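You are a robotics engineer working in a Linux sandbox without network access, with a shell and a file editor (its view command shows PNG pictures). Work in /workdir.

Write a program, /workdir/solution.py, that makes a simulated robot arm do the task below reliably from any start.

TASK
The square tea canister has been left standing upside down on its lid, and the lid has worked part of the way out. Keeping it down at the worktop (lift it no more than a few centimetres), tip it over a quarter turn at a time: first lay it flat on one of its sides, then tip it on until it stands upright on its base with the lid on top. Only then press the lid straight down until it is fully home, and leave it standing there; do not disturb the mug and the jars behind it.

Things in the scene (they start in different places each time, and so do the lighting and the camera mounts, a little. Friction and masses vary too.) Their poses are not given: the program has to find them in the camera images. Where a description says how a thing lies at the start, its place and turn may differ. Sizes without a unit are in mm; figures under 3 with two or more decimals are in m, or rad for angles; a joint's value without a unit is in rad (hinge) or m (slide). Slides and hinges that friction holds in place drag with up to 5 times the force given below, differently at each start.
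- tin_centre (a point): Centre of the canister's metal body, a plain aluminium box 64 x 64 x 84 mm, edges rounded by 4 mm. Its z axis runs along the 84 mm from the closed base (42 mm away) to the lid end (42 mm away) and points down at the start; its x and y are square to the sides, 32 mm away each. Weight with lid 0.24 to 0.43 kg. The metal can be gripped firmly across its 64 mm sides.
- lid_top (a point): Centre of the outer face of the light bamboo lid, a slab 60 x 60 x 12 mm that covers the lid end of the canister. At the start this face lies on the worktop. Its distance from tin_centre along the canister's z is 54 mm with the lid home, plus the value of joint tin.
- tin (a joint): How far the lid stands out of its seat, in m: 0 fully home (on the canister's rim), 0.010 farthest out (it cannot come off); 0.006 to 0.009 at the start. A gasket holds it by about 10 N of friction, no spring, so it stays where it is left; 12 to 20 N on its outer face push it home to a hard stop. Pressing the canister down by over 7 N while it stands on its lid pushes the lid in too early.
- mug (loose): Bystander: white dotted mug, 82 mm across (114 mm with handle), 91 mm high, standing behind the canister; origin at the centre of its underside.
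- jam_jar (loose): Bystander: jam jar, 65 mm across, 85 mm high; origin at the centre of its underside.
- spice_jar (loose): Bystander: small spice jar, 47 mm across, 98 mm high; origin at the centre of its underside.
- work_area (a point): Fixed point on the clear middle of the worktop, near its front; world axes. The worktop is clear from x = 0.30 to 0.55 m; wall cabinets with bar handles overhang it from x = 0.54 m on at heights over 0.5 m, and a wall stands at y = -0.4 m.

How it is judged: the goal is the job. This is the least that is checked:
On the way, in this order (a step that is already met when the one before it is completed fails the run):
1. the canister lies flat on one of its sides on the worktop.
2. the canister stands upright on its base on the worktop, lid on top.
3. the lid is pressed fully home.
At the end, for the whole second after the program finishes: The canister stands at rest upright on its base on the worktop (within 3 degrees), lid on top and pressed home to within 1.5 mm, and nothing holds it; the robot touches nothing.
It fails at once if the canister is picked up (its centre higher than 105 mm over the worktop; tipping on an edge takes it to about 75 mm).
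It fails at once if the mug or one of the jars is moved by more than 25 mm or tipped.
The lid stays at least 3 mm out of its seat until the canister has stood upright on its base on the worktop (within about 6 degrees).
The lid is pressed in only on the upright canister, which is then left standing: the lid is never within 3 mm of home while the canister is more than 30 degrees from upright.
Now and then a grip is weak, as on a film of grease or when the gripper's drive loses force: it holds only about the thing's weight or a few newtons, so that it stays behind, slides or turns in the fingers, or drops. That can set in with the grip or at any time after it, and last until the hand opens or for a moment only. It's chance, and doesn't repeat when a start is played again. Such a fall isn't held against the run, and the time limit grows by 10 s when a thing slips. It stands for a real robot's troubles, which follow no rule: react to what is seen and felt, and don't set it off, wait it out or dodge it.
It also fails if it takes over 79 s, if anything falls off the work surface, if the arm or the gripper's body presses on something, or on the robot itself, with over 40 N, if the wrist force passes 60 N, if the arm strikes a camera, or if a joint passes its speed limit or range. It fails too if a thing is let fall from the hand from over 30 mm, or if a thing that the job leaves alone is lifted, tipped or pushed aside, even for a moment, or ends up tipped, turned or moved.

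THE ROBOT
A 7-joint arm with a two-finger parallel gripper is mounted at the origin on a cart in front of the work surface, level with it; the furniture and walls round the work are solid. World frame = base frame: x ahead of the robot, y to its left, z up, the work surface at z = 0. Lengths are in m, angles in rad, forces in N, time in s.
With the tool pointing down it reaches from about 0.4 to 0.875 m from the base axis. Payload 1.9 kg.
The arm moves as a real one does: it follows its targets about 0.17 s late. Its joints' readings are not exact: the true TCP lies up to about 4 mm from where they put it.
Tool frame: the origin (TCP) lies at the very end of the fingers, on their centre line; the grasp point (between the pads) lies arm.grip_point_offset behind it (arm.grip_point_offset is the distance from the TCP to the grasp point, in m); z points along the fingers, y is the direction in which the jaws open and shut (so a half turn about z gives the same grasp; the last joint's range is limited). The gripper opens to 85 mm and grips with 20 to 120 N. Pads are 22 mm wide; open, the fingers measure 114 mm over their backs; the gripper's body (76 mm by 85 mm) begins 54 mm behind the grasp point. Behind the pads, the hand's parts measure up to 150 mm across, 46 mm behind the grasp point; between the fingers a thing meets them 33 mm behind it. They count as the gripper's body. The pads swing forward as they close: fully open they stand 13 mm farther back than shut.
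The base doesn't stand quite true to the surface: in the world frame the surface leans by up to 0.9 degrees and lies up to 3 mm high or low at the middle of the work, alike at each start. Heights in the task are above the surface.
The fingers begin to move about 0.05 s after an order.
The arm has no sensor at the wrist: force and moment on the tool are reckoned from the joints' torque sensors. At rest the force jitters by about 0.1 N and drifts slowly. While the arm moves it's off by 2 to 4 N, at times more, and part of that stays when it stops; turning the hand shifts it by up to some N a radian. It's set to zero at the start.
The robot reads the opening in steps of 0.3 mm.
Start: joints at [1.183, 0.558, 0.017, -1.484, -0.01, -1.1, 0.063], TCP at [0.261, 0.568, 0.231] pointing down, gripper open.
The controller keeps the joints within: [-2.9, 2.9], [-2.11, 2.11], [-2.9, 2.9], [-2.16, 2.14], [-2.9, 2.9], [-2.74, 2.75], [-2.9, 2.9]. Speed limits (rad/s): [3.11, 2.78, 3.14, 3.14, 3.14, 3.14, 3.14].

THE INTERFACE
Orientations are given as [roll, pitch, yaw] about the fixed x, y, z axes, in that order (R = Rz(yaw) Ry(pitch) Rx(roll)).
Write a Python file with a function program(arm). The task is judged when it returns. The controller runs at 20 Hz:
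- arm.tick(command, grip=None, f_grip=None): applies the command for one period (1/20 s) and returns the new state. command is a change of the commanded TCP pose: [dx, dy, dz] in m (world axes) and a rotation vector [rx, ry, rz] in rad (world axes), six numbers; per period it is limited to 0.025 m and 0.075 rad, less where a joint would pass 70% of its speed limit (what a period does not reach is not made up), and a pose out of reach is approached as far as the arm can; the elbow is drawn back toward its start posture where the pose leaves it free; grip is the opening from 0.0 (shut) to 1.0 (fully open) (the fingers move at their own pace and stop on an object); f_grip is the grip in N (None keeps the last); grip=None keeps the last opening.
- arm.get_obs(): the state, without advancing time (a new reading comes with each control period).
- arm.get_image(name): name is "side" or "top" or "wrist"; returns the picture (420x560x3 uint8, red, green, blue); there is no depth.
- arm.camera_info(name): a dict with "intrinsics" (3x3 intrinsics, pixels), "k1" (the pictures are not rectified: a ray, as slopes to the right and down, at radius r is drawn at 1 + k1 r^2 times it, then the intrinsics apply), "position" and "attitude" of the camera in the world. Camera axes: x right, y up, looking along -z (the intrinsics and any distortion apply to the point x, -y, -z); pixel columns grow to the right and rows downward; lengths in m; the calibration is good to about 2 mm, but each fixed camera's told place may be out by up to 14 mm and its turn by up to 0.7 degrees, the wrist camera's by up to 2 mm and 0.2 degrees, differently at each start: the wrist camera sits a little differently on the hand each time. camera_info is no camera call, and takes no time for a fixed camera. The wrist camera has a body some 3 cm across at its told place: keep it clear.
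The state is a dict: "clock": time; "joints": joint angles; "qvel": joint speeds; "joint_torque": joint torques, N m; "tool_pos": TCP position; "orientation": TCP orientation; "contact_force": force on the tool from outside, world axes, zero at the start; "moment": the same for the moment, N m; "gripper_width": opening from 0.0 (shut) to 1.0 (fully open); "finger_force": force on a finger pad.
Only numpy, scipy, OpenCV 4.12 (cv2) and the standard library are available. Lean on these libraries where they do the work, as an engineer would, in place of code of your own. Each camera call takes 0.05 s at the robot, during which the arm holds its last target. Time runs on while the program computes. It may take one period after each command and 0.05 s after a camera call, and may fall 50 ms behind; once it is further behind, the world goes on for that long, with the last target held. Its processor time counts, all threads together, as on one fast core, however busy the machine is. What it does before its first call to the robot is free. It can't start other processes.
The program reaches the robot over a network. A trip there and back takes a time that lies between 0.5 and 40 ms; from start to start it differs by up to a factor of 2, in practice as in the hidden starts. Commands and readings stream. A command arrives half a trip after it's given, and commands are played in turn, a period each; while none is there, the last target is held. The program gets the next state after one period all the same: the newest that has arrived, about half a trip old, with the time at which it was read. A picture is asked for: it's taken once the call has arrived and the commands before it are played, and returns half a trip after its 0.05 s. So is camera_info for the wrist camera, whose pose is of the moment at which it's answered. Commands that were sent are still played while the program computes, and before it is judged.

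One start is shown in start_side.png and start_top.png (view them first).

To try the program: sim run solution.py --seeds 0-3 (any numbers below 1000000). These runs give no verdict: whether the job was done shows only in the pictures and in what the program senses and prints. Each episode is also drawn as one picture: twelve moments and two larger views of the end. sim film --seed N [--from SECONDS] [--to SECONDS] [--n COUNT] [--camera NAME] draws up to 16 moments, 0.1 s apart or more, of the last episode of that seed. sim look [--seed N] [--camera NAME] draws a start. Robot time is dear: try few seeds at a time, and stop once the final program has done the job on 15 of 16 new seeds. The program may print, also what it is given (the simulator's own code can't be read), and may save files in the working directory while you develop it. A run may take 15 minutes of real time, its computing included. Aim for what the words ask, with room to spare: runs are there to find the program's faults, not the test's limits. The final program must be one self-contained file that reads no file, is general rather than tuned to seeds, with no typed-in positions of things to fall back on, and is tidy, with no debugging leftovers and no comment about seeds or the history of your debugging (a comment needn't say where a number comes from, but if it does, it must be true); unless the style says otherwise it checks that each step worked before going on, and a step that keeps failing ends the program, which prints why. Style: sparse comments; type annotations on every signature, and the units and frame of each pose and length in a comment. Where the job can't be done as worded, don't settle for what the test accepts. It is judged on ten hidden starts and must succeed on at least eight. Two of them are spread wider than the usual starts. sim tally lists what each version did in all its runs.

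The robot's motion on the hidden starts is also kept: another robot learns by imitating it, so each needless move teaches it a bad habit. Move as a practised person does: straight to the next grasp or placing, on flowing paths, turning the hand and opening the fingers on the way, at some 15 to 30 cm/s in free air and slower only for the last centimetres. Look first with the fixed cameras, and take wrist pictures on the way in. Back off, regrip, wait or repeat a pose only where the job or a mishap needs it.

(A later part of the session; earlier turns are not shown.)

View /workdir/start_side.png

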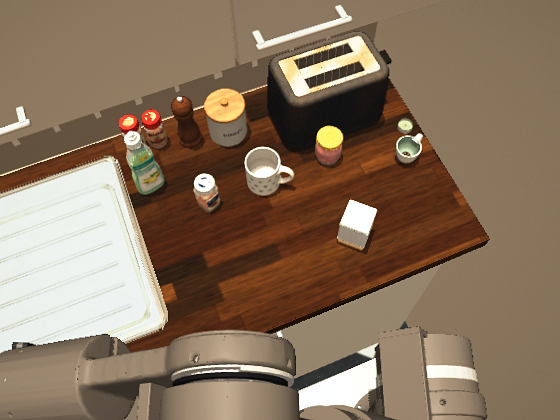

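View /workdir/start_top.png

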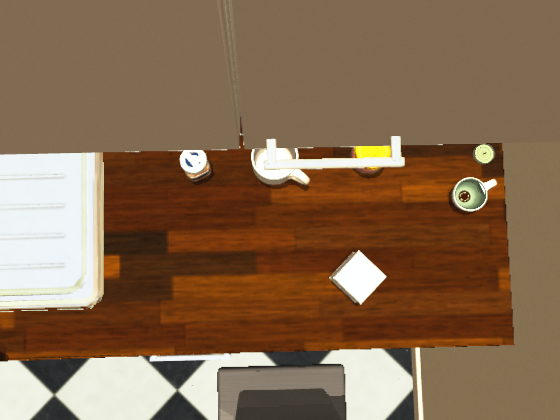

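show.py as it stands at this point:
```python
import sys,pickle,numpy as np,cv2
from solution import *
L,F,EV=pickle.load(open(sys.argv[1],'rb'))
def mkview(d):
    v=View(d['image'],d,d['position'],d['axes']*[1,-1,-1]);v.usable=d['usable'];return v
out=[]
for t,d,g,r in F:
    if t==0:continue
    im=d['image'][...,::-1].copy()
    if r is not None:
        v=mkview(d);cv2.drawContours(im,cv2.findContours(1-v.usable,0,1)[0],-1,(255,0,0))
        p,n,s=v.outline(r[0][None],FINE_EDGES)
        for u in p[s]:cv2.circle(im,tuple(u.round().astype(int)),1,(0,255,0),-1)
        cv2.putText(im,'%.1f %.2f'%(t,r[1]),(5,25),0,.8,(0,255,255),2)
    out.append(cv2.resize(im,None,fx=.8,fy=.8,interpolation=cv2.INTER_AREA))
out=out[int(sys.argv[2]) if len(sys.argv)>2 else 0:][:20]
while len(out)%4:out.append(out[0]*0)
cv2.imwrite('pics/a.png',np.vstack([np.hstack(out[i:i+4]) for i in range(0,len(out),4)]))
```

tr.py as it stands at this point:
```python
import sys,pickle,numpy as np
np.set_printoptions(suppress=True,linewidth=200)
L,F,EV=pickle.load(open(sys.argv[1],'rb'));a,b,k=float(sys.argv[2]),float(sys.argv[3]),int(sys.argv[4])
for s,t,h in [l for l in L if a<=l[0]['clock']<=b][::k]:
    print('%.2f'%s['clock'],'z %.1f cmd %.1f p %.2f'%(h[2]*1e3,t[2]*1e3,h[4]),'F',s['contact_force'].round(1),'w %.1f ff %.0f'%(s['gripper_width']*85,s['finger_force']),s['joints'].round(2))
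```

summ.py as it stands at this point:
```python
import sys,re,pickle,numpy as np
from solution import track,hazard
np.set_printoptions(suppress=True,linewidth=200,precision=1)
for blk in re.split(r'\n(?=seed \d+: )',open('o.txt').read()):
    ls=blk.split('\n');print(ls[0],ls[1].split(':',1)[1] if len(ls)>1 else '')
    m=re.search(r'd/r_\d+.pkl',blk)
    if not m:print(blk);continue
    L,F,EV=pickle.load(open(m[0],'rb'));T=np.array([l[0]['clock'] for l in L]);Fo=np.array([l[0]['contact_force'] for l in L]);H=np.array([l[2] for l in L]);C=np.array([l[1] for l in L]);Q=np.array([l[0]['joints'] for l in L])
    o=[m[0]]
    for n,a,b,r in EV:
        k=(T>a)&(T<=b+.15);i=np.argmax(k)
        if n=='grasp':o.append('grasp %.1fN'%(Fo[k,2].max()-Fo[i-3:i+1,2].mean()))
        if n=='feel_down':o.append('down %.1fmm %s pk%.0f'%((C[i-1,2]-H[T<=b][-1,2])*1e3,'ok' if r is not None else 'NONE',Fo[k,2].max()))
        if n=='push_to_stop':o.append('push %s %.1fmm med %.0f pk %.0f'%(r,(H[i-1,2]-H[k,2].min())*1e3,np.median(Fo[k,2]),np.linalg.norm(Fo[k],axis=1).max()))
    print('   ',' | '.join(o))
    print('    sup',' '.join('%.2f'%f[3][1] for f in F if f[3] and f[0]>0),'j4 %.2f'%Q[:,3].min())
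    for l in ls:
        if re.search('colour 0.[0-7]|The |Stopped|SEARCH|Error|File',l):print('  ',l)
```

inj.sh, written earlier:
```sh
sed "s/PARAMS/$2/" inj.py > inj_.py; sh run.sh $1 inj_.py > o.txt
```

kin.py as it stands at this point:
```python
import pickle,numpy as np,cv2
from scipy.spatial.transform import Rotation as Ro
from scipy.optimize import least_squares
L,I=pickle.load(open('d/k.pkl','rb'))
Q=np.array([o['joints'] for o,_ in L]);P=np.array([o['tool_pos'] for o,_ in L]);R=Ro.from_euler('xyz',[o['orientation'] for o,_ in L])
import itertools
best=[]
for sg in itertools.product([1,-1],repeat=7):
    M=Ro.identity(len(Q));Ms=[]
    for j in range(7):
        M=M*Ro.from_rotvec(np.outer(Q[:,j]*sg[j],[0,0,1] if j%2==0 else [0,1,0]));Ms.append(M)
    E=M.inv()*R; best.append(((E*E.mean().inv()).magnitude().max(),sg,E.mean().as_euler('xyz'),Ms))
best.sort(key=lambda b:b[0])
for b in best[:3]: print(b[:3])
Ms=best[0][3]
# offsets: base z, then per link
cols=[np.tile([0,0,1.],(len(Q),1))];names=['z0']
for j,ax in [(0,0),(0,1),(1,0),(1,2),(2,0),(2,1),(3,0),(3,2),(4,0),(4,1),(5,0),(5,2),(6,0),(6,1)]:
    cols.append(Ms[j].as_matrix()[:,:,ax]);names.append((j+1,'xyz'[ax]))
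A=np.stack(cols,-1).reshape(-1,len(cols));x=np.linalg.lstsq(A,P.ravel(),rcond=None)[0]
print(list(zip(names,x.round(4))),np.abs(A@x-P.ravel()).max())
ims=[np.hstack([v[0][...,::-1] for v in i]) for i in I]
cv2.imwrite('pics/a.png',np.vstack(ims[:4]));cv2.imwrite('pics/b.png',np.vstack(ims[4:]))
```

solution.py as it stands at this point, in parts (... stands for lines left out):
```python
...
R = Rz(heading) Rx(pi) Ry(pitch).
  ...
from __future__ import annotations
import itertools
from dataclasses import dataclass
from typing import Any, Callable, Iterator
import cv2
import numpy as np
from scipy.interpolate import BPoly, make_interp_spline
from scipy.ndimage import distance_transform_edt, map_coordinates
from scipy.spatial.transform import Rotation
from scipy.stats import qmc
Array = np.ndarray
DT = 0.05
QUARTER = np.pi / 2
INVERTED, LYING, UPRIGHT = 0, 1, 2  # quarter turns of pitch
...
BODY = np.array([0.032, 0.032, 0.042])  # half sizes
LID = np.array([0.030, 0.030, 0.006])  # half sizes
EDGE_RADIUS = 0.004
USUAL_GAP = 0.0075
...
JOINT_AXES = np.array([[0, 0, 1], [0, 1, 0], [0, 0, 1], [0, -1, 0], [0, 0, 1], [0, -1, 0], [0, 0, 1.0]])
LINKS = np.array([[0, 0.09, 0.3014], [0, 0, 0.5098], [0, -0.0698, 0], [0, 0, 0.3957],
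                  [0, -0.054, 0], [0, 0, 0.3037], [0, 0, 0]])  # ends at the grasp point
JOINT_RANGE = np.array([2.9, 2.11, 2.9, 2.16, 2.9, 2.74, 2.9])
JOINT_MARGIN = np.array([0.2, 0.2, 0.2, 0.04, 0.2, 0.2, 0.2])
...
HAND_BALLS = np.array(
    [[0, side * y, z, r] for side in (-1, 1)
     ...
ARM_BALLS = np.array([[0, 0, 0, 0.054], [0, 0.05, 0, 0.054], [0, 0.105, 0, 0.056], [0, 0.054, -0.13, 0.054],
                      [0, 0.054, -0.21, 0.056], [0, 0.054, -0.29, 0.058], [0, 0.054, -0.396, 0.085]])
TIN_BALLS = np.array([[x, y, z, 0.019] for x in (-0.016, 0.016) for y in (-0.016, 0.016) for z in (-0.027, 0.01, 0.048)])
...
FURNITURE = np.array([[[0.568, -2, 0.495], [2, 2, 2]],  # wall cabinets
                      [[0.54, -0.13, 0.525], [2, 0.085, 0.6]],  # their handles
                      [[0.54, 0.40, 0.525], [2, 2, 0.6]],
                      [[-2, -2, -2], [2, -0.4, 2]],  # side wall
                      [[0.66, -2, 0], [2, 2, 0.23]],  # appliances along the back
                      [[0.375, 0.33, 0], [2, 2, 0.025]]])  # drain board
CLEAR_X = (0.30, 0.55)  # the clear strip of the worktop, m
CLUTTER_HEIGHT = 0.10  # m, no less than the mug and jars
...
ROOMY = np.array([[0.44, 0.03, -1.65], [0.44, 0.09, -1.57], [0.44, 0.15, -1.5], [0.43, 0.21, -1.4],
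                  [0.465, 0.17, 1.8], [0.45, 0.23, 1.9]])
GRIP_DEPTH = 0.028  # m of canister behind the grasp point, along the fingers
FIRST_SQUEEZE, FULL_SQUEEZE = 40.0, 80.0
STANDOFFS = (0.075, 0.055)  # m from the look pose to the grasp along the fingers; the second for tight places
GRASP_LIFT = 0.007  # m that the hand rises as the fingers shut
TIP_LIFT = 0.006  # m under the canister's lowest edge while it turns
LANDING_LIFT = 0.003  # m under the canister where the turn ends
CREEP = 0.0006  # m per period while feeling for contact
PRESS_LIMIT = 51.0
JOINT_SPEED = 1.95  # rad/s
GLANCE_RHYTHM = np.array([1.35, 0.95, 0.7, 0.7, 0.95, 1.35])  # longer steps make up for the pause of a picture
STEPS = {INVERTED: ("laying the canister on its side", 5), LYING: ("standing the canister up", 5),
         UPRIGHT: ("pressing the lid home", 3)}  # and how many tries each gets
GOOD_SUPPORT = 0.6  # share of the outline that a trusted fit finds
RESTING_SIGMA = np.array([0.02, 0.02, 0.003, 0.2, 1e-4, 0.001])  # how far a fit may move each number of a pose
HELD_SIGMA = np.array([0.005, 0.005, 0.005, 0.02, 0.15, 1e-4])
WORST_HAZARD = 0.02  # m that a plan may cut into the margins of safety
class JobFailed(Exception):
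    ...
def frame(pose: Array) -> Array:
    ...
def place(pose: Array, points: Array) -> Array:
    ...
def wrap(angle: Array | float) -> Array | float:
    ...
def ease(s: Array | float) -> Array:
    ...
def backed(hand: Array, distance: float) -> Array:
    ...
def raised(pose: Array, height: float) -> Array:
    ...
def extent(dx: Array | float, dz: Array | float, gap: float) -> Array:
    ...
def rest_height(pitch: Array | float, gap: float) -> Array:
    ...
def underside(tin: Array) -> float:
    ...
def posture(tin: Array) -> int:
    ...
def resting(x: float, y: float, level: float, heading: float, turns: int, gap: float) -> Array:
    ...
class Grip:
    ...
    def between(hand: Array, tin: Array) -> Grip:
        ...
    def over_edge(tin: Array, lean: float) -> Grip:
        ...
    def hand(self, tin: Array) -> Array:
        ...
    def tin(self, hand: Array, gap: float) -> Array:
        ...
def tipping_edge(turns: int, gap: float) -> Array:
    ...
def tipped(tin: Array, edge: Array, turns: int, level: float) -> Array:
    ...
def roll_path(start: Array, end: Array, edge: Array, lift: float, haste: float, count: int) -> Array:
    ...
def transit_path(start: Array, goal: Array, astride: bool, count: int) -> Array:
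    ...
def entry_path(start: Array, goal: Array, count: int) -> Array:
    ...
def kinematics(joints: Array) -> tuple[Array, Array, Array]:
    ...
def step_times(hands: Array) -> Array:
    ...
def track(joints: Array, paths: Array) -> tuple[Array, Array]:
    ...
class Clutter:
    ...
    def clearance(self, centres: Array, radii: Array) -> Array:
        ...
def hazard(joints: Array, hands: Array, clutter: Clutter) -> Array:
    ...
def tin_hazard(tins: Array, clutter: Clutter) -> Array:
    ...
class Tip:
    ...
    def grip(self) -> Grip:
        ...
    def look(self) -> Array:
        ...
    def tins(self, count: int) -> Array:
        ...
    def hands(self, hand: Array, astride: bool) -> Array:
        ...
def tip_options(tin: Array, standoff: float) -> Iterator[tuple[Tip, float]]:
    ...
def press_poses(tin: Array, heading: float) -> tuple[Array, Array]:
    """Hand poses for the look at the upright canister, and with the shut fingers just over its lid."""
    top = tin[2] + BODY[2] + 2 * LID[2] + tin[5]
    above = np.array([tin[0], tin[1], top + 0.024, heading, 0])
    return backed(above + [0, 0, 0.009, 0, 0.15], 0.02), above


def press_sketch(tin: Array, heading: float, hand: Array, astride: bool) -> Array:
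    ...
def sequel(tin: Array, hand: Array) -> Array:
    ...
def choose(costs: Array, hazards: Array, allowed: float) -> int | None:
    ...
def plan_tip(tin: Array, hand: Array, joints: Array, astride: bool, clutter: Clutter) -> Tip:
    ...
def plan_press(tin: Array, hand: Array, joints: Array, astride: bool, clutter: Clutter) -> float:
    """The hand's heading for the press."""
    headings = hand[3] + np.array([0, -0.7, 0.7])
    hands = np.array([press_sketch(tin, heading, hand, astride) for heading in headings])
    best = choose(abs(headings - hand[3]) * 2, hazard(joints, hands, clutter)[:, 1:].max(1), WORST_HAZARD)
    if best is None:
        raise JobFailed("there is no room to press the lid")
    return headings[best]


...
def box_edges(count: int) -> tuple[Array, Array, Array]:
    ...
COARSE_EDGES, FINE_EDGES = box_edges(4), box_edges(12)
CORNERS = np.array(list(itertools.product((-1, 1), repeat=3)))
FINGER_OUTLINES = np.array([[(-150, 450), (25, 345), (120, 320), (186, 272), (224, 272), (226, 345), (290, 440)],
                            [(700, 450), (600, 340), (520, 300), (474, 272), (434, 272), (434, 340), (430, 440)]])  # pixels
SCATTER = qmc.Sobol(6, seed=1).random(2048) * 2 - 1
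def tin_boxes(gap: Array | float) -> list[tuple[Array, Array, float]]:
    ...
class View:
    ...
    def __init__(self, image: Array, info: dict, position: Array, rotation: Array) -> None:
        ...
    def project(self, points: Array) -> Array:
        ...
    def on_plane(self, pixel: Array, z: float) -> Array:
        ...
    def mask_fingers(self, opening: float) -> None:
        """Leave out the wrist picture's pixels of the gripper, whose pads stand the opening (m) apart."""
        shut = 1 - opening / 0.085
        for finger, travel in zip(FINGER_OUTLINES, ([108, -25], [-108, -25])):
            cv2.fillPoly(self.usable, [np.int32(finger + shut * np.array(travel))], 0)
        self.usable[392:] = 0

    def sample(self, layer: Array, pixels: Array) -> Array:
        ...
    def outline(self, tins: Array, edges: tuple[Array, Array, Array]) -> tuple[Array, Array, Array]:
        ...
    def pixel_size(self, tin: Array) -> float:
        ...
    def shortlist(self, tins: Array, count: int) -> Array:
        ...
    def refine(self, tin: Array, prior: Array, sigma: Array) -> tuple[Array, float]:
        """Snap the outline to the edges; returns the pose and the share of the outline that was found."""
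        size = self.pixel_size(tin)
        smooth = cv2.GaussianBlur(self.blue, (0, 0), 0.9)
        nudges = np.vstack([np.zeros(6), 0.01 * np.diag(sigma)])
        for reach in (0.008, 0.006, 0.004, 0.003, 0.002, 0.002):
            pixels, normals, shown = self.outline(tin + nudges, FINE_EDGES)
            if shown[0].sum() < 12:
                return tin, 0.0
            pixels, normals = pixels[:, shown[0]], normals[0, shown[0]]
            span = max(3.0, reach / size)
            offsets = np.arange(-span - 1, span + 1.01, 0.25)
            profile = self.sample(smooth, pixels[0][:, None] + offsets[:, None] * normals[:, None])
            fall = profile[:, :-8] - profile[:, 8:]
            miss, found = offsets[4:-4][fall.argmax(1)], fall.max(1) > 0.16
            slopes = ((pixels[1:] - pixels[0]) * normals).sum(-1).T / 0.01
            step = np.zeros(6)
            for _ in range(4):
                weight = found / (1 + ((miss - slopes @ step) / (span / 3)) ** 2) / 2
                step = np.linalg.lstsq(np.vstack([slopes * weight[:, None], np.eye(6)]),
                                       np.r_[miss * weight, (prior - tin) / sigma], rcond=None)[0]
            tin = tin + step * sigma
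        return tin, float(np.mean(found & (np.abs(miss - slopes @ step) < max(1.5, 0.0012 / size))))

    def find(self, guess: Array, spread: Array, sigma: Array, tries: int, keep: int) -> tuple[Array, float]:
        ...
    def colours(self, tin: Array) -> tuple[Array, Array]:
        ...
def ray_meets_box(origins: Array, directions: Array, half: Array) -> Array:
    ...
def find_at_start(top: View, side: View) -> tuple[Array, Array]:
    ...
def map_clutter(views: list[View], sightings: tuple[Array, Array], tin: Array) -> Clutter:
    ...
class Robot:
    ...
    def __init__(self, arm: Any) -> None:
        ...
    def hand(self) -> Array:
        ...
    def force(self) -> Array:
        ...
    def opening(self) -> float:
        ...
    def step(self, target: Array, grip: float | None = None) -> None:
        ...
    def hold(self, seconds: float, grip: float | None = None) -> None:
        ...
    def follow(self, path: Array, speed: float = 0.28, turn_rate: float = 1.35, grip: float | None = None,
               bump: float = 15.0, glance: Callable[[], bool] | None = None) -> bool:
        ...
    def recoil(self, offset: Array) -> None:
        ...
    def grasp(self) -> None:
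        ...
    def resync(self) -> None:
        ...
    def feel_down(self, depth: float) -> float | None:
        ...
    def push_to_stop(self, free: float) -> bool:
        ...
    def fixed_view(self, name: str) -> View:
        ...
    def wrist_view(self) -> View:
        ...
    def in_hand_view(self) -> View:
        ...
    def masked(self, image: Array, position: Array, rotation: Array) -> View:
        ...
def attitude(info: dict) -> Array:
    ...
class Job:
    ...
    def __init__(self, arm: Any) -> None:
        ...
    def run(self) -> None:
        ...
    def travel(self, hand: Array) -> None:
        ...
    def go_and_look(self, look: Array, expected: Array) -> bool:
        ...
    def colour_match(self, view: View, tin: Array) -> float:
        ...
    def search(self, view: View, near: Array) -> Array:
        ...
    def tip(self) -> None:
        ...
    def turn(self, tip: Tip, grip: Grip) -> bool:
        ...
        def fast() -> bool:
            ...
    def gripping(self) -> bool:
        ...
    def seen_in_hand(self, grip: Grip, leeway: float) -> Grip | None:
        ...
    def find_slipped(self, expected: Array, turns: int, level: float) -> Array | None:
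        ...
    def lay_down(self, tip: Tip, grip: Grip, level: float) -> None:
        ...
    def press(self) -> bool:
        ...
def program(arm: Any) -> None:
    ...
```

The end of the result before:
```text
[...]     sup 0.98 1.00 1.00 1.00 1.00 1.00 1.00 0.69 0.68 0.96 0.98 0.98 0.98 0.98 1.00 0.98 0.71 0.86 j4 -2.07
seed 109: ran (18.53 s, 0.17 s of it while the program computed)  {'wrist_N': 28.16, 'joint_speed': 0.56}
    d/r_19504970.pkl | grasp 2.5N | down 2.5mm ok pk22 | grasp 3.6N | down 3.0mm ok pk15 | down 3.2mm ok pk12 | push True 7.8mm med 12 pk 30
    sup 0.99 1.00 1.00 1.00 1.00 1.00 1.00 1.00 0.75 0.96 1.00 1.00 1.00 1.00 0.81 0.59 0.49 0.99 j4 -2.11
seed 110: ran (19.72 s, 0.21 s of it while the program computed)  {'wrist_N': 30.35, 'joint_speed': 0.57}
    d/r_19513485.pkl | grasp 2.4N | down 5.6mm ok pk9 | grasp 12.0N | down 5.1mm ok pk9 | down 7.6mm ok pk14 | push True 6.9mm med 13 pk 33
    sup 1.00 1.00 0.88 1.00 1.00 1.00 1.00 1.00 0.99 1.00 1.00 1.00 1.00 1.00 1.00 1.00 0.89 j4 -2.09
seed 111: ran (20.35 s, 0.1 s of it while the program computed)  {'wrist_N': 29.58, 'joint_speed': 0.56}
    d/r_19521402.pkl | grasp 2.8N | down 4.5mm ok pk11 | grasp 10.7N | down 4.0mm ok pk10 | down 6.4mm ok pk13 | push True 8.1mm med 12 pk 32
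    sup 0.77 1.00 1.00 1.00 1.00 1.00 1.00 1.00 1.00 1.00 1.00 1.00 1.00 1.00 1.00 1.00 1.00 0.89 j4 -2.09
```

```bash
cd /workdir; python3 show.py d/r_19504970.pkl 8; cat > sp.py <<'E'
import sys,pickle,numpy as np,cv2
rows=[]
for f in sys.argv[1:]:
    L,F,EV=pickle.load(open(f,'rb'));T=np.array([l[0]['clock'] for l in L]);H=np.array([l[2] for l in L])
    v=np.linalg.norm(np.diff(H[:,:3],axis=0),axis=1)/np.diff(T);w=np.linalg.norm(np.diff(H[:,3:],axis=0),axis=1)/np.diff(T)
    im=np.full((300,1700,3),255,'u1')
    for y,c in((v/.35,(200,0,0)),(w/1.75,(0,0,200))):cv2.polylines(im,[np.int32(np.c_[T[1:]*80,295-y*290])],False,c,2)
    for e in EV:cv2.putText(im,e[0][:5],(int(e[1]*80),15),0,.5,(0,0,0))
    rows.append(im)
cv2.imwrite('pics/b.png',np.vstack(rows))
E
python3 sp.py d/r_19394706.pkl d/r_19450622.pkl; grep picture o.txt | head -3
```

View /workdir/pics/a.png

View /workdir/pics/b.png

```text
seed 100 drawn, picture: /workdir/pics/film_59_100.png
seed 101 drawn, picture: /workdir/pics/film_59_101.png
seed 102 drawn, picture: /workdir/pics/film_59_102.png
```

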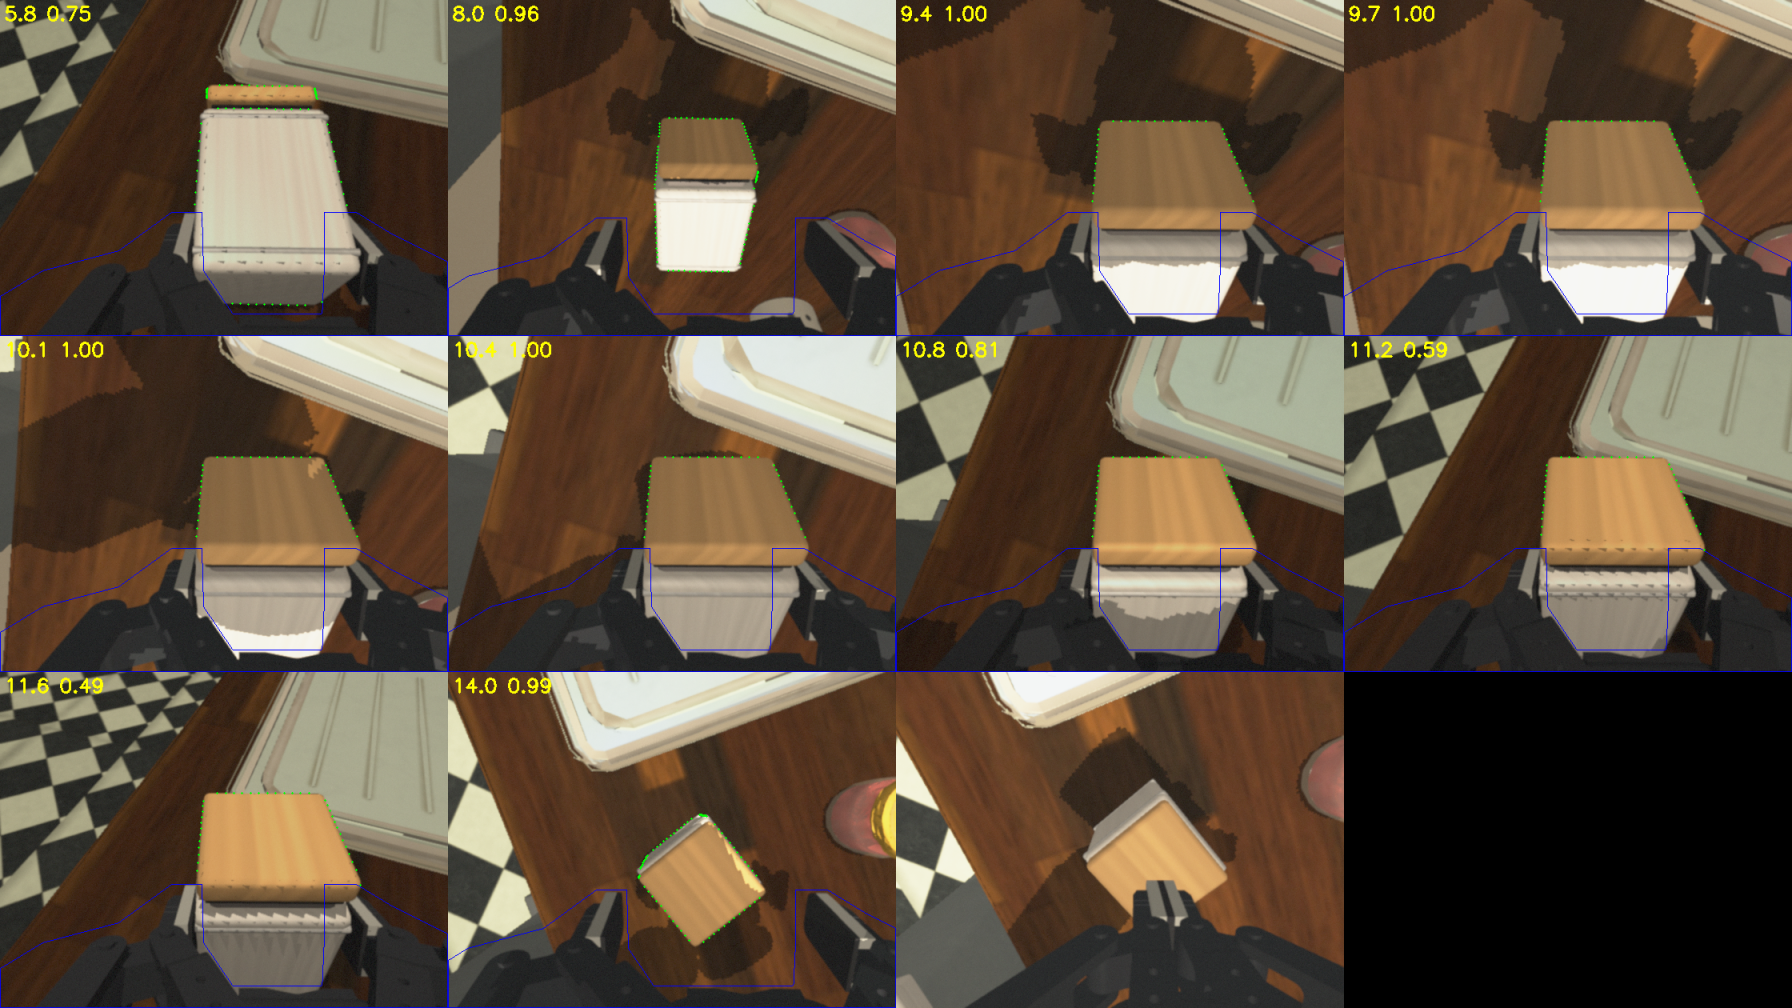

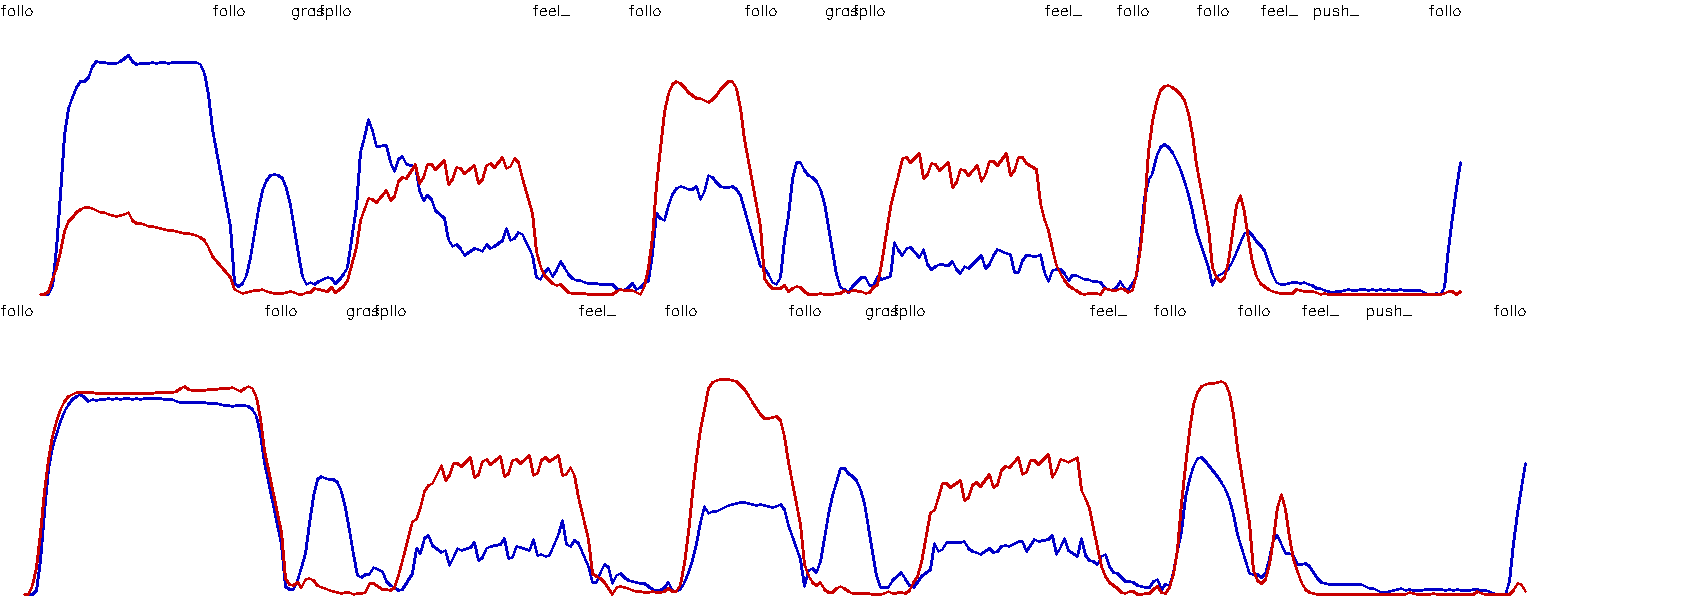

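```bash
cd /workdir; cat > t11.py <<'E'
import pickle,numpy as np,glob,cv2
from solution import *
np.set_printoptions(precision=2,suppress=True,linewidth=170)
A=[];B=[]
for f in sorted(glob.glob('d/r_19[45]*'))+glob.glob('d/r_1939*'):
    L,F,EV=pickle.load(open(f,'rb'))
    for t,d,g,r in F:
        if r is None or t==0:continue
        v=View(d['image'],d,d['position'],d['axes']*[1,-1,-1]);v.usable=d['usable']
        if [l for l in L if l[0]['clock']<=t][-1][0]['gripper_width']<.95:
            if any(e[0]=='grasp' and abs(e[2]-t)<1e-6 for e in EV):continue
            x,s=v.refine(g,g,HELD_SIGMA);A.append([s,abs(x[4]-g[4])/.07,np.linalg.norm(x[:3]-g[:3])/.005])
        else:
            x,s=v.find(g,np.array([.03,.03,0,.06,0,0]),RESTING_SIGMA,256,2);B.append([s,np.linalg.norm(x[:3]-r[0][:3])*1e3])
print(np.percentile(A,[0,2,50,98,100],axis=0).T,np.percentile(B,[0,5,50,95,100],axis=0).T,sep='\n')
E
python3 t11.py
python3 - <<'E'
s=open('solution.py').read()
s=s.replace('''            fall = profile[:, :-8] - profile[:, 8:]
''','''            fall = profile[:, :-8] - profile[:, 8:]
            fall = np.maximum(fall, -0.6 * fall * (profile[:, -1:] > profile[:, :1] + 0.15))  # against a pale ground
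''')
open('solution.py','w').write(s)
E
python3 t11.py
```

```text
[[0.49 0.68 1.   1.   1.  ]
 [0.   0.   0.06 0.73 0.88]
 [0.01 0.01 0.07 0.84 0.9 ]]
[[0.77 0.86 0.96 1.   1.  ]
 [0.   0.   0.02 0.14 0.18]]
[[0.54 0.68 1.   1.   1.  ]
 [0.   0.   0.06 0.73 0.88]
 [0.01 0.01 0.07 0.84 0.9 ]]
[[0.77 0.86 0.96 1.   1.  ]
 [0.   0.   0.02 0.14 0.18]]
```

```bash
cd /workdir; awk '/^seed .*: /{print $1,$2} /grasp/{printf "\n"} /fit/ && /cpu 0.0[0-3]/{gsub(/cpu.*/,"");print}' o.txt | awk '/^seed/{s=$2} {gsub(/[\[\]]/," ")} /fit/{m=($6^2+$7^2+$8^2)^.5; if(m>2||$10^2>2.5)print s,$0}'
```

```text
100:       fit t=3.98 sup 0.99 d  -0.5  4.9 -2.6 -0.4 -0.9  0.   
100:       fit t=10.65 sup 1.00 d   0.1 -1.6 -3.8 -0.4 -0.9  0.   
101:       fit t=3.69 sup 0.95 d  -0.4  4.1 -2.3  0.2 -1.4  0.   
101:       fit t=9.72 sup 1.00 d   0.5 -1.7 -4.  -0.3 -1.  -0.   
102:       fit t=3.63 sup 0.84 d   1.4  1.6 -0.5 -0.5 -4.2  0.   
102:       fit t=4.36 sup 1.00 d  -1.6 -2.4 -2.7 -0.8  3.4  0.   
102:       fit t=4.72 sup 1.00 d  -1.  -2.3 -3.2 -0.8  3.5  0.   
102:       fit t=5.08 sup 1.00 d  -0.5 -1.6 -3.8 -0.8  3.  -0.   
102:       fit t=5.45 sup 1.00 d  -0.4 -0.6 -4.3 -0.8  2.8  0.   
102:       fit t=5.82 sup 1.00 d  -0.6  0.3 -4.3 -0.7  2.9  0.   
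102:       fit t=6.17 sup 0.75 d  -0.9  1.4 -4.2 -0.8  2.8  0.   
102:       fit t=9.43 sup 1.00 d   0.3 -2.2 -3.5 -0.3 -1.1 -0.   
103:       fit t=4.66 sup 0.93 d   0.6  3.2 -0.9  0.4 -0.3 -0.   
103:       fit t=10.78 sup 1.00 d  -0.9  0.6 -2.  -0.2  0.9 -0.   
103:       fit t=15.18 sup 0.90 d   0.5  3.2 -0.3 -0.5  0.  -0.   
104:       fit t=4.67 sup 1.00 d   2.9  1.9 -0.7  0.1 -0.1  0.   
104:       fit t=9.85 sup 1.00 d  -0.9  4.3 -2.2  0.5 -0.   0.1  
104:       fit t=15.47 sup 0.87 d   1.4  3.4  0.3 -1.4  0.   0.1  
105:       fit t=3.46 sup 1.00 d   1.9 -0.3 -2.  -0.2 -0.5  0.   
105:       fit t=9.75 sup 1.00 d   1.9 -1.2 -3.3 -0.4 -0.6 -0.   
106:       fit t=4.77 sup 1.00 d   1.2  2.  -1.1  0.1  0.3  0.   
106:       fit t=10.95 sup 1.00 d  -0.6  0.3 -2.7  0.1  0.9 -0.   
107:       fit t=4.86 sup 0.91 d  -0.2 -0.1 -2.3 -0.  -0.4  0.   
107:       fit t=11.41 sup 1.00 d  -0.9  0.6 -2.9 -0.1  0.7 -0.   
108:       fit t=3.88 sup 1.00 d   0.3  3.8 -1.  -0.3 -0.8 -0.   
108:       fit t=10.57 sup 0.98 d   0.2 -1.2 -3.1 -0.2 -0.5 -0.   
109:       fit t=3.27 sup 1.00 d   1.3 -2.2 -2.7 -0.6 -0.7 -0.   
109:       fit t=9.36 sup 1.00 d   2.2 -1.6 -3.1 -0.4 -0.4 -0.   
110:       fit t=4.62 sup 1.00 d   1.1  2.8 -2.1  0.3 -0.  -0.   
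110:       fit t=10.63 sup 1.00 d  -0.3  0.8 -2.6  0.1  1.  -0.   
111:       fit t=4.75 sup 1.00 d   5.1  2.4 -1.6  0.5 -1.2  0.   
111:       fit t=11.25 sup 1.00 d  -0.5 -0.1 -2.1 -0.1  0.9  0.
```

```bash
cd /workdir; python3 show.py d/r_19394775.pkl; python3 -c "
import cv2;i=cv2.imread('pics/a.png');cv2.imwrite('pics/a.png',cv2.resize(i[:336,:1792],None,fx=1.1,fy=1.1))"; python3 tr.py d/r_19394775.pkl 3.2 4.5 1 | cut -c1-70; grep -A14 'seed 102: ' o.txt | cut -c1-120
```

View /workdir/pics/a.png

```text
3.23 z 92.5 cmd 81.7 p -0.70 F [ 0.1 -0.1  0.3] w 85.1 ff 0 [ 0.57  0.
3.28 z 88.8 cmd 81.5 p -0.70 F [1.5 1.6 0.2] w 85.1 ff 0 [ 0.57  0.93 
3.33 z 86.2 cmd 82.2 p -0.70 F [1.4 0.7 0.4] w 85.1 ff 0 [ 0.57  0.93 
3.38 z 84.5 cmd 83.6 p -0.70 F [1.2 1.  0.3] w 80.6 ff 0 [ 0.57  0.93 
3.43 z 83.7 cmd 85.3 p -0.70 F [1.8 1.3 0.7] w 74.1 ff 0 [ 0.57  0.93 
3.48 z 83.6 cmd 87.1 p -0.70 F [2.  1.8 1.2] w 67.0 ff 0 [ 0.57  0.93 
3.53 z 83.6 cmd 88.1 p -0.70 F [3.5 2.  5. ] w 63.1 ff 51 [ 0.56  0.93
3.58 z 83.6 cmd 88.5 p -0.70 F [2.9 0.6 1.7] w 63.1 ff 51 [ 0.56  0.93
3.63 z 84.0 cmd 88.5 p -0.70 F [ 1.9  1.3 -2.9] w 62.8 ff 91 [ 0.57  0
3.74 z 85.9 cmd 88.4 p -0.70 F [-0.1  1.8 -3.3] w 62.8 ff 91 [ 0.56  0
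3.79 z 86.9 cmd 88.2 p -0.70 F [ 0.8  1.1 -3.3] w 62.8 ff 91 [ 0.56  0
3.84 z 87.7 cmd 87.9 p -0.70 F [ 0.8  0.2 -3.7] w 62.8 ff 91 [ 0.56  0
3.89 z 88.4 cmd 87.5 p -0.70 F [ 1.1  0.7 -4.5] w 62.8 ff 91 [ 0.56  0
3.94 z 89.0 cmd 87.2 p -0.70 F [ 0.6  1.6 -2.8] w 62.8 ff 91 [ 0.56  0
3.99 z 88.4 cmd 87.7 p -0.69 F [ 0.7 -0.1 -3.4] w 62.8 ff 91 [ 0.57  0
4.11 z 87.2 cmd 89.3 p -0.65 F [ 0.5 -0.9 -4.6] w 62.8 ff 91 [ 0.58  0
4.16 z 88.3 cmd 90.4 p -0.63 F [ 0.9 -1.4 -2.7] w 62.8 ff 91 [ 0.59  0
4.21 z 88.6 cmd 91.1 p -0.61 F [ 0.9 -0.4 -3.5] w 62.8 ff 91 [ 0.6   0
4.26 z 89.2 cmd 91.7 p -0.59 F [ 1.5 -0.1 -1.9] w 62.8 ff 91 [ 0.61  0
4.31 z 90.3 cmd 92.4 p -0.56 F [ 0.6 -0.9 -3.7] w 62.8 ff 91 [ 0.62  0
4.36 z 91.5 cmd 93.4 p -0.53 F [ 2.4 -0.9 -2.9] w 62.8 ff 91 [ 0.63  0
4.47 z 93.3 cmd 94.2 p -0.47 F [-0.3 -0.2 -3.1] w 62.8 ff 91 [ 0.65  0
seed 102: ran (18.37 s, 0.17 s of it while the program computed)
  peaks (forces smoothed over 0.04 s; joint_speed as a share of its limit): {'wrist_N': 28.28, 'joint_speed': 0.56}
  printed:
    d/r_19394775.pkl
    follow 0.00-2.35 True [ 0.515  0.157  0.14   1.049 -0.7  ] w 85.1
      fit t=2.35 sup 0.98 d [-6.8  0.6 -1.  -2.8  0.  -0.3] cpu 0.068
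      colour 1.00 tint 0.8449197860962567 level -0.0006 [ 0.4791  0.1061  0.0605  0.9999 -0.      0.0072]
    follow 2.35-3.28 True [ 0.485  0.115  0.081  1.    -0.7  ] w 85.1
    grasp 3.28-3.63 None [ 0.485  0.115  0.088  1.    -0.7  ] w 62.8
      fit t=3.63 sup 0.84 d [ 1.4  1.6 -0.5 -0.5 -4.2  0. ] cpu 0.020
      fit t=3.99 sup 0.85 d [ 0.  -0.  -0.2 -0.3 -0.3  0. ] cpu 0.012
      fit t=4.36 sup 1.00 d [-1.6 -2.4 -2.7 -0.8  3.4  0. ] cpu 0.020
      fit t=4.72 sup 1.00 d [-1.  -2.3 -3.2 -0.8  3.5  0. ] cpu 0.024
      fit t=5.08 sup 1.00 d [-0.5 -1.6 -3.8 -0.8  3.  -0. ] cpu 0.024
      fit t=5.45 sup 1.00 d [-0.4 -0.6 -4.3 -0.8  2.8  0. ] cpu 0.024
```

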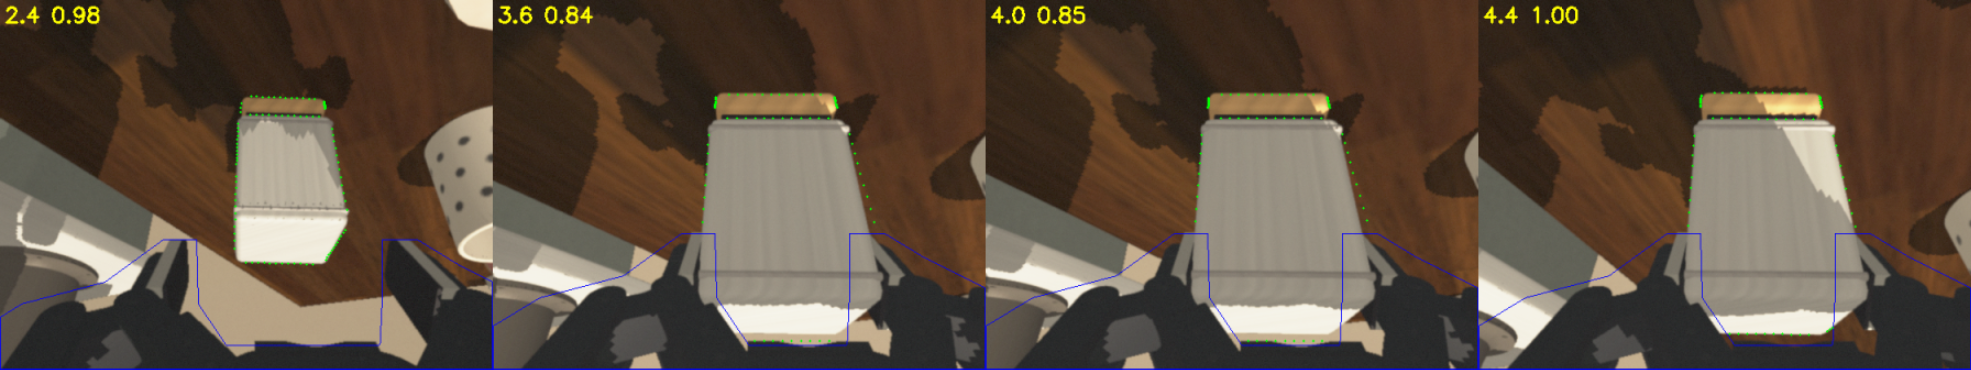

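```bash
cd /workdir; python3 - <<'E'
s=open('solution.py').read()
s=s.replace('''            profile = self.sample(smooth, pixels[0][:, None] + offsets[:, None] * normals[:, None])
''','''            probes = pixels[0][:, None] + offsets[:, None] * normals[:, None]
            profile = self.sample(smooth, probes)
''').replace('''  # against a pale ground
''','''  # against a pale ground
            fall *= self.sample(self.usable, probes)[:, 4:-4]
''').replace("self.usable[392:] = 0","self.usable[380:] = 0")
s=s.replace("top + 0.024, heading","top + 0.0255, heading").replace("abs(headings - hand[3]) * 2","abs(headings - hand[3]) * 4")
open('solution.py','w').write(s)
s=open('t11.py').read()
s=s.replace("v.usable=d['usable']","v.usable=d['usable'];v.usable[380:]=0").replace("            if any(e[0]=='grasp' and abs(e[2]-t)<1e-6 for e in EV):continue\n","""            h=[l for l in L if l[0]['clock']<=t][-1][2]
            if any(e[0]=='grasp' and abs(e[2]-t)<1e-6 for e in EV):
                x,s=v.refine(g,g,HELD_SIGMA);C.append([s,abs(x[4]-g[4])/.07,np.linalg.norm(x[:3]-g[:3])/.005]);gr=Grip.between(h,x);continue
            g=gr.tin(h,g[5])
""").replace("A=[];","A=[];C=[];")+"print(np.percentile(C,[0,5,50,95,100],axis=0).T)\n"
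open('t11.py','w').write(s)
E
python3 t11.py
sed -i 's/grip=0.746/grip=0.752/' inj.py;  sh inj.sh 5 "{1:(30,999),2:(20,999),3:(3,999)}"; grep -v 'sup [01]\.[0-9]* d .*cpu 0.0[0-3]' o.txt | cut -c1-130; python3 summ.py | sed -n 2p
sed -i 's/grip=0.752/grip=0.749/' inj.py;  sh inj.sh 104 "{1:(24,999),2:(40,999),3:(12,999)}"; grep -v 'sup [01]\.[0-9]* d .*cpu 0.0[0-3]' o.txt | cut -c1-130; python3 summ.py | sed -n 2p
```

```text
[[0.54 0.64 1.   1.   1.  ]
 [0.   0.01 0.04 0.22 0.28]
 [0.01 0.01 0.06 0.27 0.3 ]]
[[0.77 0.86 0.96 1.   1.  ]
 [0.   0.   0.02 0.14 0.18]]
[[0.91 0.99 1.   1.   1.  ]
 [0.01 0.04 0.18 0.34 0.34]
 [0.4  0.44 0.7  1.09 1.17]]
seed 5: ran (24.21 s, 0.35 s of it while the program computed)
  peaks (forces smoothed over 0.04 s; joint_speed as a share of its limit): {'wrist_N': 28.77, 'joint_speed': 0.56}
  printed:
    d/r_19689527.pkl
    follow 0.00-1.64 True [ 0.362  0.298  0.14   1.948 -0.7  ] w 85.1
      fit t=1.64 sup 0.98 d [ 2.2 -7.8 -2.4  1.8 -0.  -0. ] cpu 0.052
      colour 1.00 tint 0.8412698412698413 level -0.0024 [ 0.3859  0.2354  0.0591  1.9787 -0.      0.0075]
    follow 1.64-2.58 True [ 0.382  0.245  0.08   1.979 -0.7  ] w 85.1
    grasp 2.58-2.93 None [ 0.382  0.245  0.087  1.979 -0.7  ] w 62.8
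    LOOSE 4.3583
    follow 2.93-4.73 False [0.434 0.212 0.092 1.933 0.329] w 63.9
    The canister slipped or struck something; setting it down to grasp it anew.
      fit t=4.93 sup 0.87 d [  5.8 -16.3 -18.7  -0.    8.   -0. ] cpu 0.264
      fit t=4.93 sup 0.56 d [-1.5  7.5 -0.1 -1.2  0.  -0.3] cpu 0.092
      fit t=4.93 sup 0.78 d [-5.7 11.9 -3.3 -0.9  0.   0.8] cpu 0.100
    follow 4.93-6.17 True [0.444 0.176 0.065 1.921 0.781] w 63.9
      fit t=6.38 sup 0.96 d [-8.3 24.9 -3.4 -0.1 -2.  -0. ] cpu 0.264
      fit t=6.38 sup 0.21 d [ 23.6 -46.2   0.5  -7.4  -0.   -0. ] cpu 0.096
      fit t=6.38 sup 0.95 d [-8.2 24.8 -0.6 -0.  -0.  -0.2] cpu 0.100
    follow 6.62-7.92 True [ 0.411  0.27   0.112  1.921 -0.45 ] w 85.1
      fit t=7.92 sup 0.96 d [ 1.9 -4.   0.1  1.1 -0.   0.3] cpu 0.064
      colour 0.96 tint 0.8412698412698413 level -0.0037 [0.4325 0.2105 0.0283 1.9406 1.5708 0.0076]
    follow 7.92-8.86 True [ 0.423  0.235  0.044  1.941 -0.45 ] w 85.1
    grasp 8.86-9.21 None [ 0.423  0.235  0.051  1.941 -0.45 ] w 62.6
    LOOSE 9.9333
    follow 9.21-10.38 False [0.427 0.223 0.082 1.933 0.08 ] w 63.9
    The canister slipped or struck something; setting it down to grasp it anew.
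      fit t=10.58 sup 0.96 d [ -3.2   5.5 -26.4  -0.3 -29.8   0. ] cpu 0.256
      fit t=10.58 sup 0.89 d [  4.4 -15.1  -1.   -0.3   0.    0. ] cpu 0.096
      fit t=10.58 sup 0.44 d [-19.   42.7   0.3  -0.7  -0.    0. ] cpu 0.096
    follow 10.82-11.57 True [ 0.41   0.269  0.111  1.923 -0.45 ] w 85.1
      fit t=11.57 sup 0.96 d [-0.2 -1.7  0.7  0.3 -0.   0.3] cpu 0.068
      colour 0.96 tint 0.8412698412698413 level -0.0043 [0.4298 0.212  0.0277 1.9277 1.5708 0.0078]
    follow 11.57-12.46 True [ 0.421  0.237  0.044  1.928 -0.45 ] w 85.1
    LOOSE 12.5583
    grasp 12.46-12.81 None [ 0.421  0.237  0.051  1.928 -0.45 ] w 63.9
    follow 12.81-13.25 False [ 0.423  0.236  0.056  1.932 -0.446] w 63.9
    The canister slipped or struck something; setting it down to grasp it anew.
      fit t=13.45 sup 1.00 d [-0.2  2.3 -9.3  0.7 -1.6  0. ] cpu 0.256
      fit t=13.45 sup 1.00 d [ 0.5  2.   0.   1.4 -0.  -0. ] cpu 0.092
      fit t=13.45 sup 0.48 d [-4.7 25.6  0.3  0.  -0.   0. ] cpu 0.088
    follow 13.69-14.19 True [ 0.405  0.275  0.108  1.949 -0.58 ] w 85.1
      fit t=14.19 sup 0.96 d [-1.8  1.5  3.2 -1.1 -0.   0.4] cpu 0.064
      colour 0.97 tint 0.8412698412698413 level -0.0023 [0.4292 0.2119 0.0297 1.929  1.5708 0.0082]
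    follow 14.19-15.08 True [ 0.419  0.239  0.048  1.929 -0.58 ] w 85.1
    grasp 15.08-15.43 None [ 0.419  0.239  0.055  1.929 -0.58 ] w 62.3
    follow 15.43-17.89 True [0.439 0.189 0.072 1.949 1.003] w 62.3
    feel_down 17.89-18.44 -3.567244426400979 [0.439 0.189 0.066 1.949 1.003] w 62.3
    follow 18.59-19.59 True [0.432 0.208 0.154 1.949 0.15 ] w 85.1
      fit t=19.59 sup 0.91 d [-0.6 -2.2 -0.  -0.7 -0.  -0.1] cpu 0.064
      colour 1.00 tint 0.8412698412698413 level -0.0046 [0.4304 0.2086 0.0374 1.9353 3.1416 0.0081]
    follow 19.59-20.38 True [0.43  0.209 0.125 1.949 0.   ] w 0.0
    feel_down 20.38-21.13 2.014007345975764 [0.43  0.209 0.116 1.949 0.   ] w 0.0
    push_to_stop 21.13-22.38 True [0.43  0.209 0.109 1.949 0.   ] w 0.0
    follow 22.43-22.83 True [0.43  0.209 0.155 1.949 0.   ] w 0.0
seed 5 drawn, picture: /workdir/pics/film_60_5.png
1 run
    d/r_19689527.pkl | grasp -0.5N | grasp 3.3N | grasp 1.9N | grasp 3.3N | down 2.5mm ok pk16 | down 5.6mm ok pk14 | push True 7.7mm med 14 pk 32
seed 104: ran (35.98 s, 0.55 s of it while the program computed)
  peaks (forces smoothed over 0.04 s; joint_speed as a share of its limit): {'wrist_N': 29.38, 'joint_speed': 0.55}
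  printed:
    d/r_19758862.pkl
    follow 0.00-3.33 True [ 0.386 -0.058  0.148 -2.274 -0.5  ] w 85.1
      fit t=3.33 sup 1.00 d [14.8 -2.7  2.1 -1.2  0.   0.7] cpu 0.051
      colour 1.00 tint 0.8177083333333334 level 0.0014 [ 0.4302 -0.0254  0.0636 -2.295   0.      0.0082]
    follow 3.33-4.27 True [ 0.423 -0.033  0.084 -2.295 -0.5  ] w 85.1
    grasp 4.27-4.62 None [ 0.423 -0.033  0.091 -2.295 -0.5  ] w 62.8
    LOOSE 5.6167
    follow 4.62-7.72 True [ 0.441  0.051  0.051 -1.65   1.075] w 63.6
    feel_down 7.72-8.63 0.7901968556340804 [ 0.441  0.051  0.041 -1.65   1.075] w 63.6
    follow 8.78-10.33 True [ 0.436 -0.029  0.118 -1.651 -0.45 ] w 85.1
      fit t=10.33 sup 1.00 d [-0.5  4.1 -1.9 -0.2 -0.   0.3] cpu 0.064
      colour 1.00 tint 0.8177083333333334 level 0.0005 [ 0.4397  0.0339  0.0325 -1.6537  1.5708  0.0085]
    follow 10.33-11.28 True [ 0.438  0.008  0.049 -1.654 -0.45 ] w 85.1
    grasp 11.28-11.63 None [ 0.438  0.008  0.056 -1.654 -0.45 ] w 62.3
    LOOSE 13.6333
    follow 11.63-14.02 False [ 0.441  0.105  0.086 -1.66   0.982] w 63.6
    The canister slipped or struck something; setting it down to grasp it anew.
      fit t=14.22 sup 1.00 d [  0.6   7.7  -7.9  -0.2 -14.6   0. ] cpu 0.272
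      fit t=14.22 sup 0.23 d [ 6.9 35.   0.  -3.  -0.   0. ] cpu 0.096
      fit t=14.22 sup 0.64 d [-0.5 -7.3  0.5 -0.4 -0.   0.1] cpu 0.100
    follow 14.22-14.69 False [ 0.444  0.107  0.092 -1.658  0.987] w 63.6
      fit t=14.89 sup 0.98 d [  1.   12.8  -5.3  -0.3 -19.    0. ] cpu 0.272
      fit t=14.89 sup 0.18 d [-9.9 36.6  0.  -0.4  0.   0. ] cpu 0.100
      fit t=14.89 sup 0.59 d [ -3.2 -15.    1.1  -1.    0.    0.1] cpu 0.096
    follow 14.89-16.86 True [ 0.436  0.038  0.057 -1.667  0.117] w 63.6
      fit t=17.06 sup 0.86 d [11.8 32.1 19.1 -0.  -5.4 -0. ] cpu 0.256
      fit t=17.06 sup 0.97 d [ 5.9 43.5 -0.1 -0.1  0.  -0. ] cpu 0.092
      fit t=17.06 sup 0.30 d [-13.3 -44.3  -0.   11.    0.    0. ] cpu 0.088
    follow 17.30-18.00 True [ 0.443  0.072  0.116 -1.666 -0.3  ] w 85.1
      fit t=18.00 sup 1.00 d [-0.9  2.7 -0.6  0.2 -0.  -0.1] cpu 0.040
      colour 0.99 tint 0.8177083333333334 level -0.0013 [ 0.4467  0.1191  0.0307 -1.6621  1.5708  0.0083]
    follow 18.00-18.95 True [ 0.445  0.096  0.044 -1.662 -0.3  ] w 85.1
    grasp 18.95-19.30 None [ 0.445  0.096  0.051 -1.662 -0.3  ] w 62.6
    LOOSE 19.5583
    follow 19.30-21.61 False [ 0.447  0.165  0.086 -1.671  0.764] w 63.6
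    The canister slipped or struck something; setting it down to grasp it anew.
      fit t=21.81 sup 0.97 d [  1.5  15.9 -10.4  -0.1 -26.6   0. ] cpu 0.188
      fit t=21.81 sup 0.22 d [ 6.8 40.   0.  -0.1  0.   0. ] cpu 0.072
      fit t=21.81 sup 0.76 d [ -2.9 -22.7   0.8  -0.    0.    0.1] cpu 0.064
    follow 21.81-23.23 True [ 0.445  0.125  0.056 -1.669  0.163] w 63.6
      fit t=23.43 sup 0.98 d [-0.1 -0.9 -5.1 -0.   4.6  0. ] cpu 0.272
      fit t=23.43 sup 0.63 d [ 2.9 -1.9  2.4 -4.1  0.   0.4] cpu 0.096
      fit t=23.43 sup 0.06 d [-38.6 -45.7  -0.    7.2   0.    0. ] cpu 0.088
    follow 23.43-23.98 True [ 0.445  0.118  0.059 -1.668  0.079] w 63.6
      fit t=24.18 sup 0.98 d [-0.1 -2.3 -4.3 -0.   4.8  0. ] cpu 0.268
      fit t=24.18 sup 0.72 d [ 1.2 -3.8  4.1 -2.3  0.   0. ] cpu 0.100
      fit t=24.18 sup 0.00 d [-15.5 -37.9   0.   -3.    0.    0. ] cpu 0.088
    follow 24.18-24.69 True [ 0.446  0.113  0.06  -1.67  -0.005] w 63.6
    follow 24.79-25.39 True [ 0.446  0.105  0.115 -1.67  -0.3  ] w 85.1
      fit t=25.39 sup 1.00 d [-0.4 -3.9 -0.1  0.1  0.  -0.1] cpu 0.071
      colour 1.00 tint 0.8177083333333334 level -0.0019 [ 0.4496  0.1462  0.0301 -1.6685  1.5708  0.0082]
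    follow 25.39-26.29 True [ 0.447  0.123  0.043 -1.668 -0.3  ] w 85.1
    grasp 26.29-26.64 None [ 0.447  0.123  0.05  -1.668 -0.3  ] w 62.6
    follow 26.64-29.11 True [ 0.427  0.225  0.066 -1.4    1.26 ] w 62.6
    feel_down 29.11-29.66 -1.5707853814564487 [ 0.427  0.225  0.059 -1.4    1.26 ] w 62.6
    follow 29.81-30.96 True [ 0.429  0.213  0.156 -1.4    0.15 ] w 85.1
      fit t=30.96 sup 0.88 d [-0.4  3.1  0.7 -0.4  0.   0.1] cpu 0.044
      colour 0.99 tint 0.8177083333333334 level -0.0021 [ 0.4296  0.2131  0.0399 -1.4064  3.1416  0.0084]
    follow 30.96-31.76 True [ 0.43   0.213  0.128 -1.4    0.   ] w 0.0
    feel_down 31.76-32.66 1.7030077704785773 [ 0.43   0.213  0.117 -1.4    0.   ] w 0.0
    push_to_stop 32.66-34.16 True [ 0.43   0.213  0.109 -1.4    0.   ] w 0.0
    follow 34.21-34.61 True [ 0.43   0.213  0.158 -1.4    0.   ] w 0.0
seed 104 drawn, picture: /workdir/pics/film_61_104.png
1 run
    d/r_19758862.pkl | grasp 0.3N | down 6.5mm ok pk13 | grasp 11.9N | grasp 7.1N | grasp 6.7N | down 3.7mm ok pk8 | down 7.4mm ok pk13 | push True 8.7mm med 13 pk 30
```

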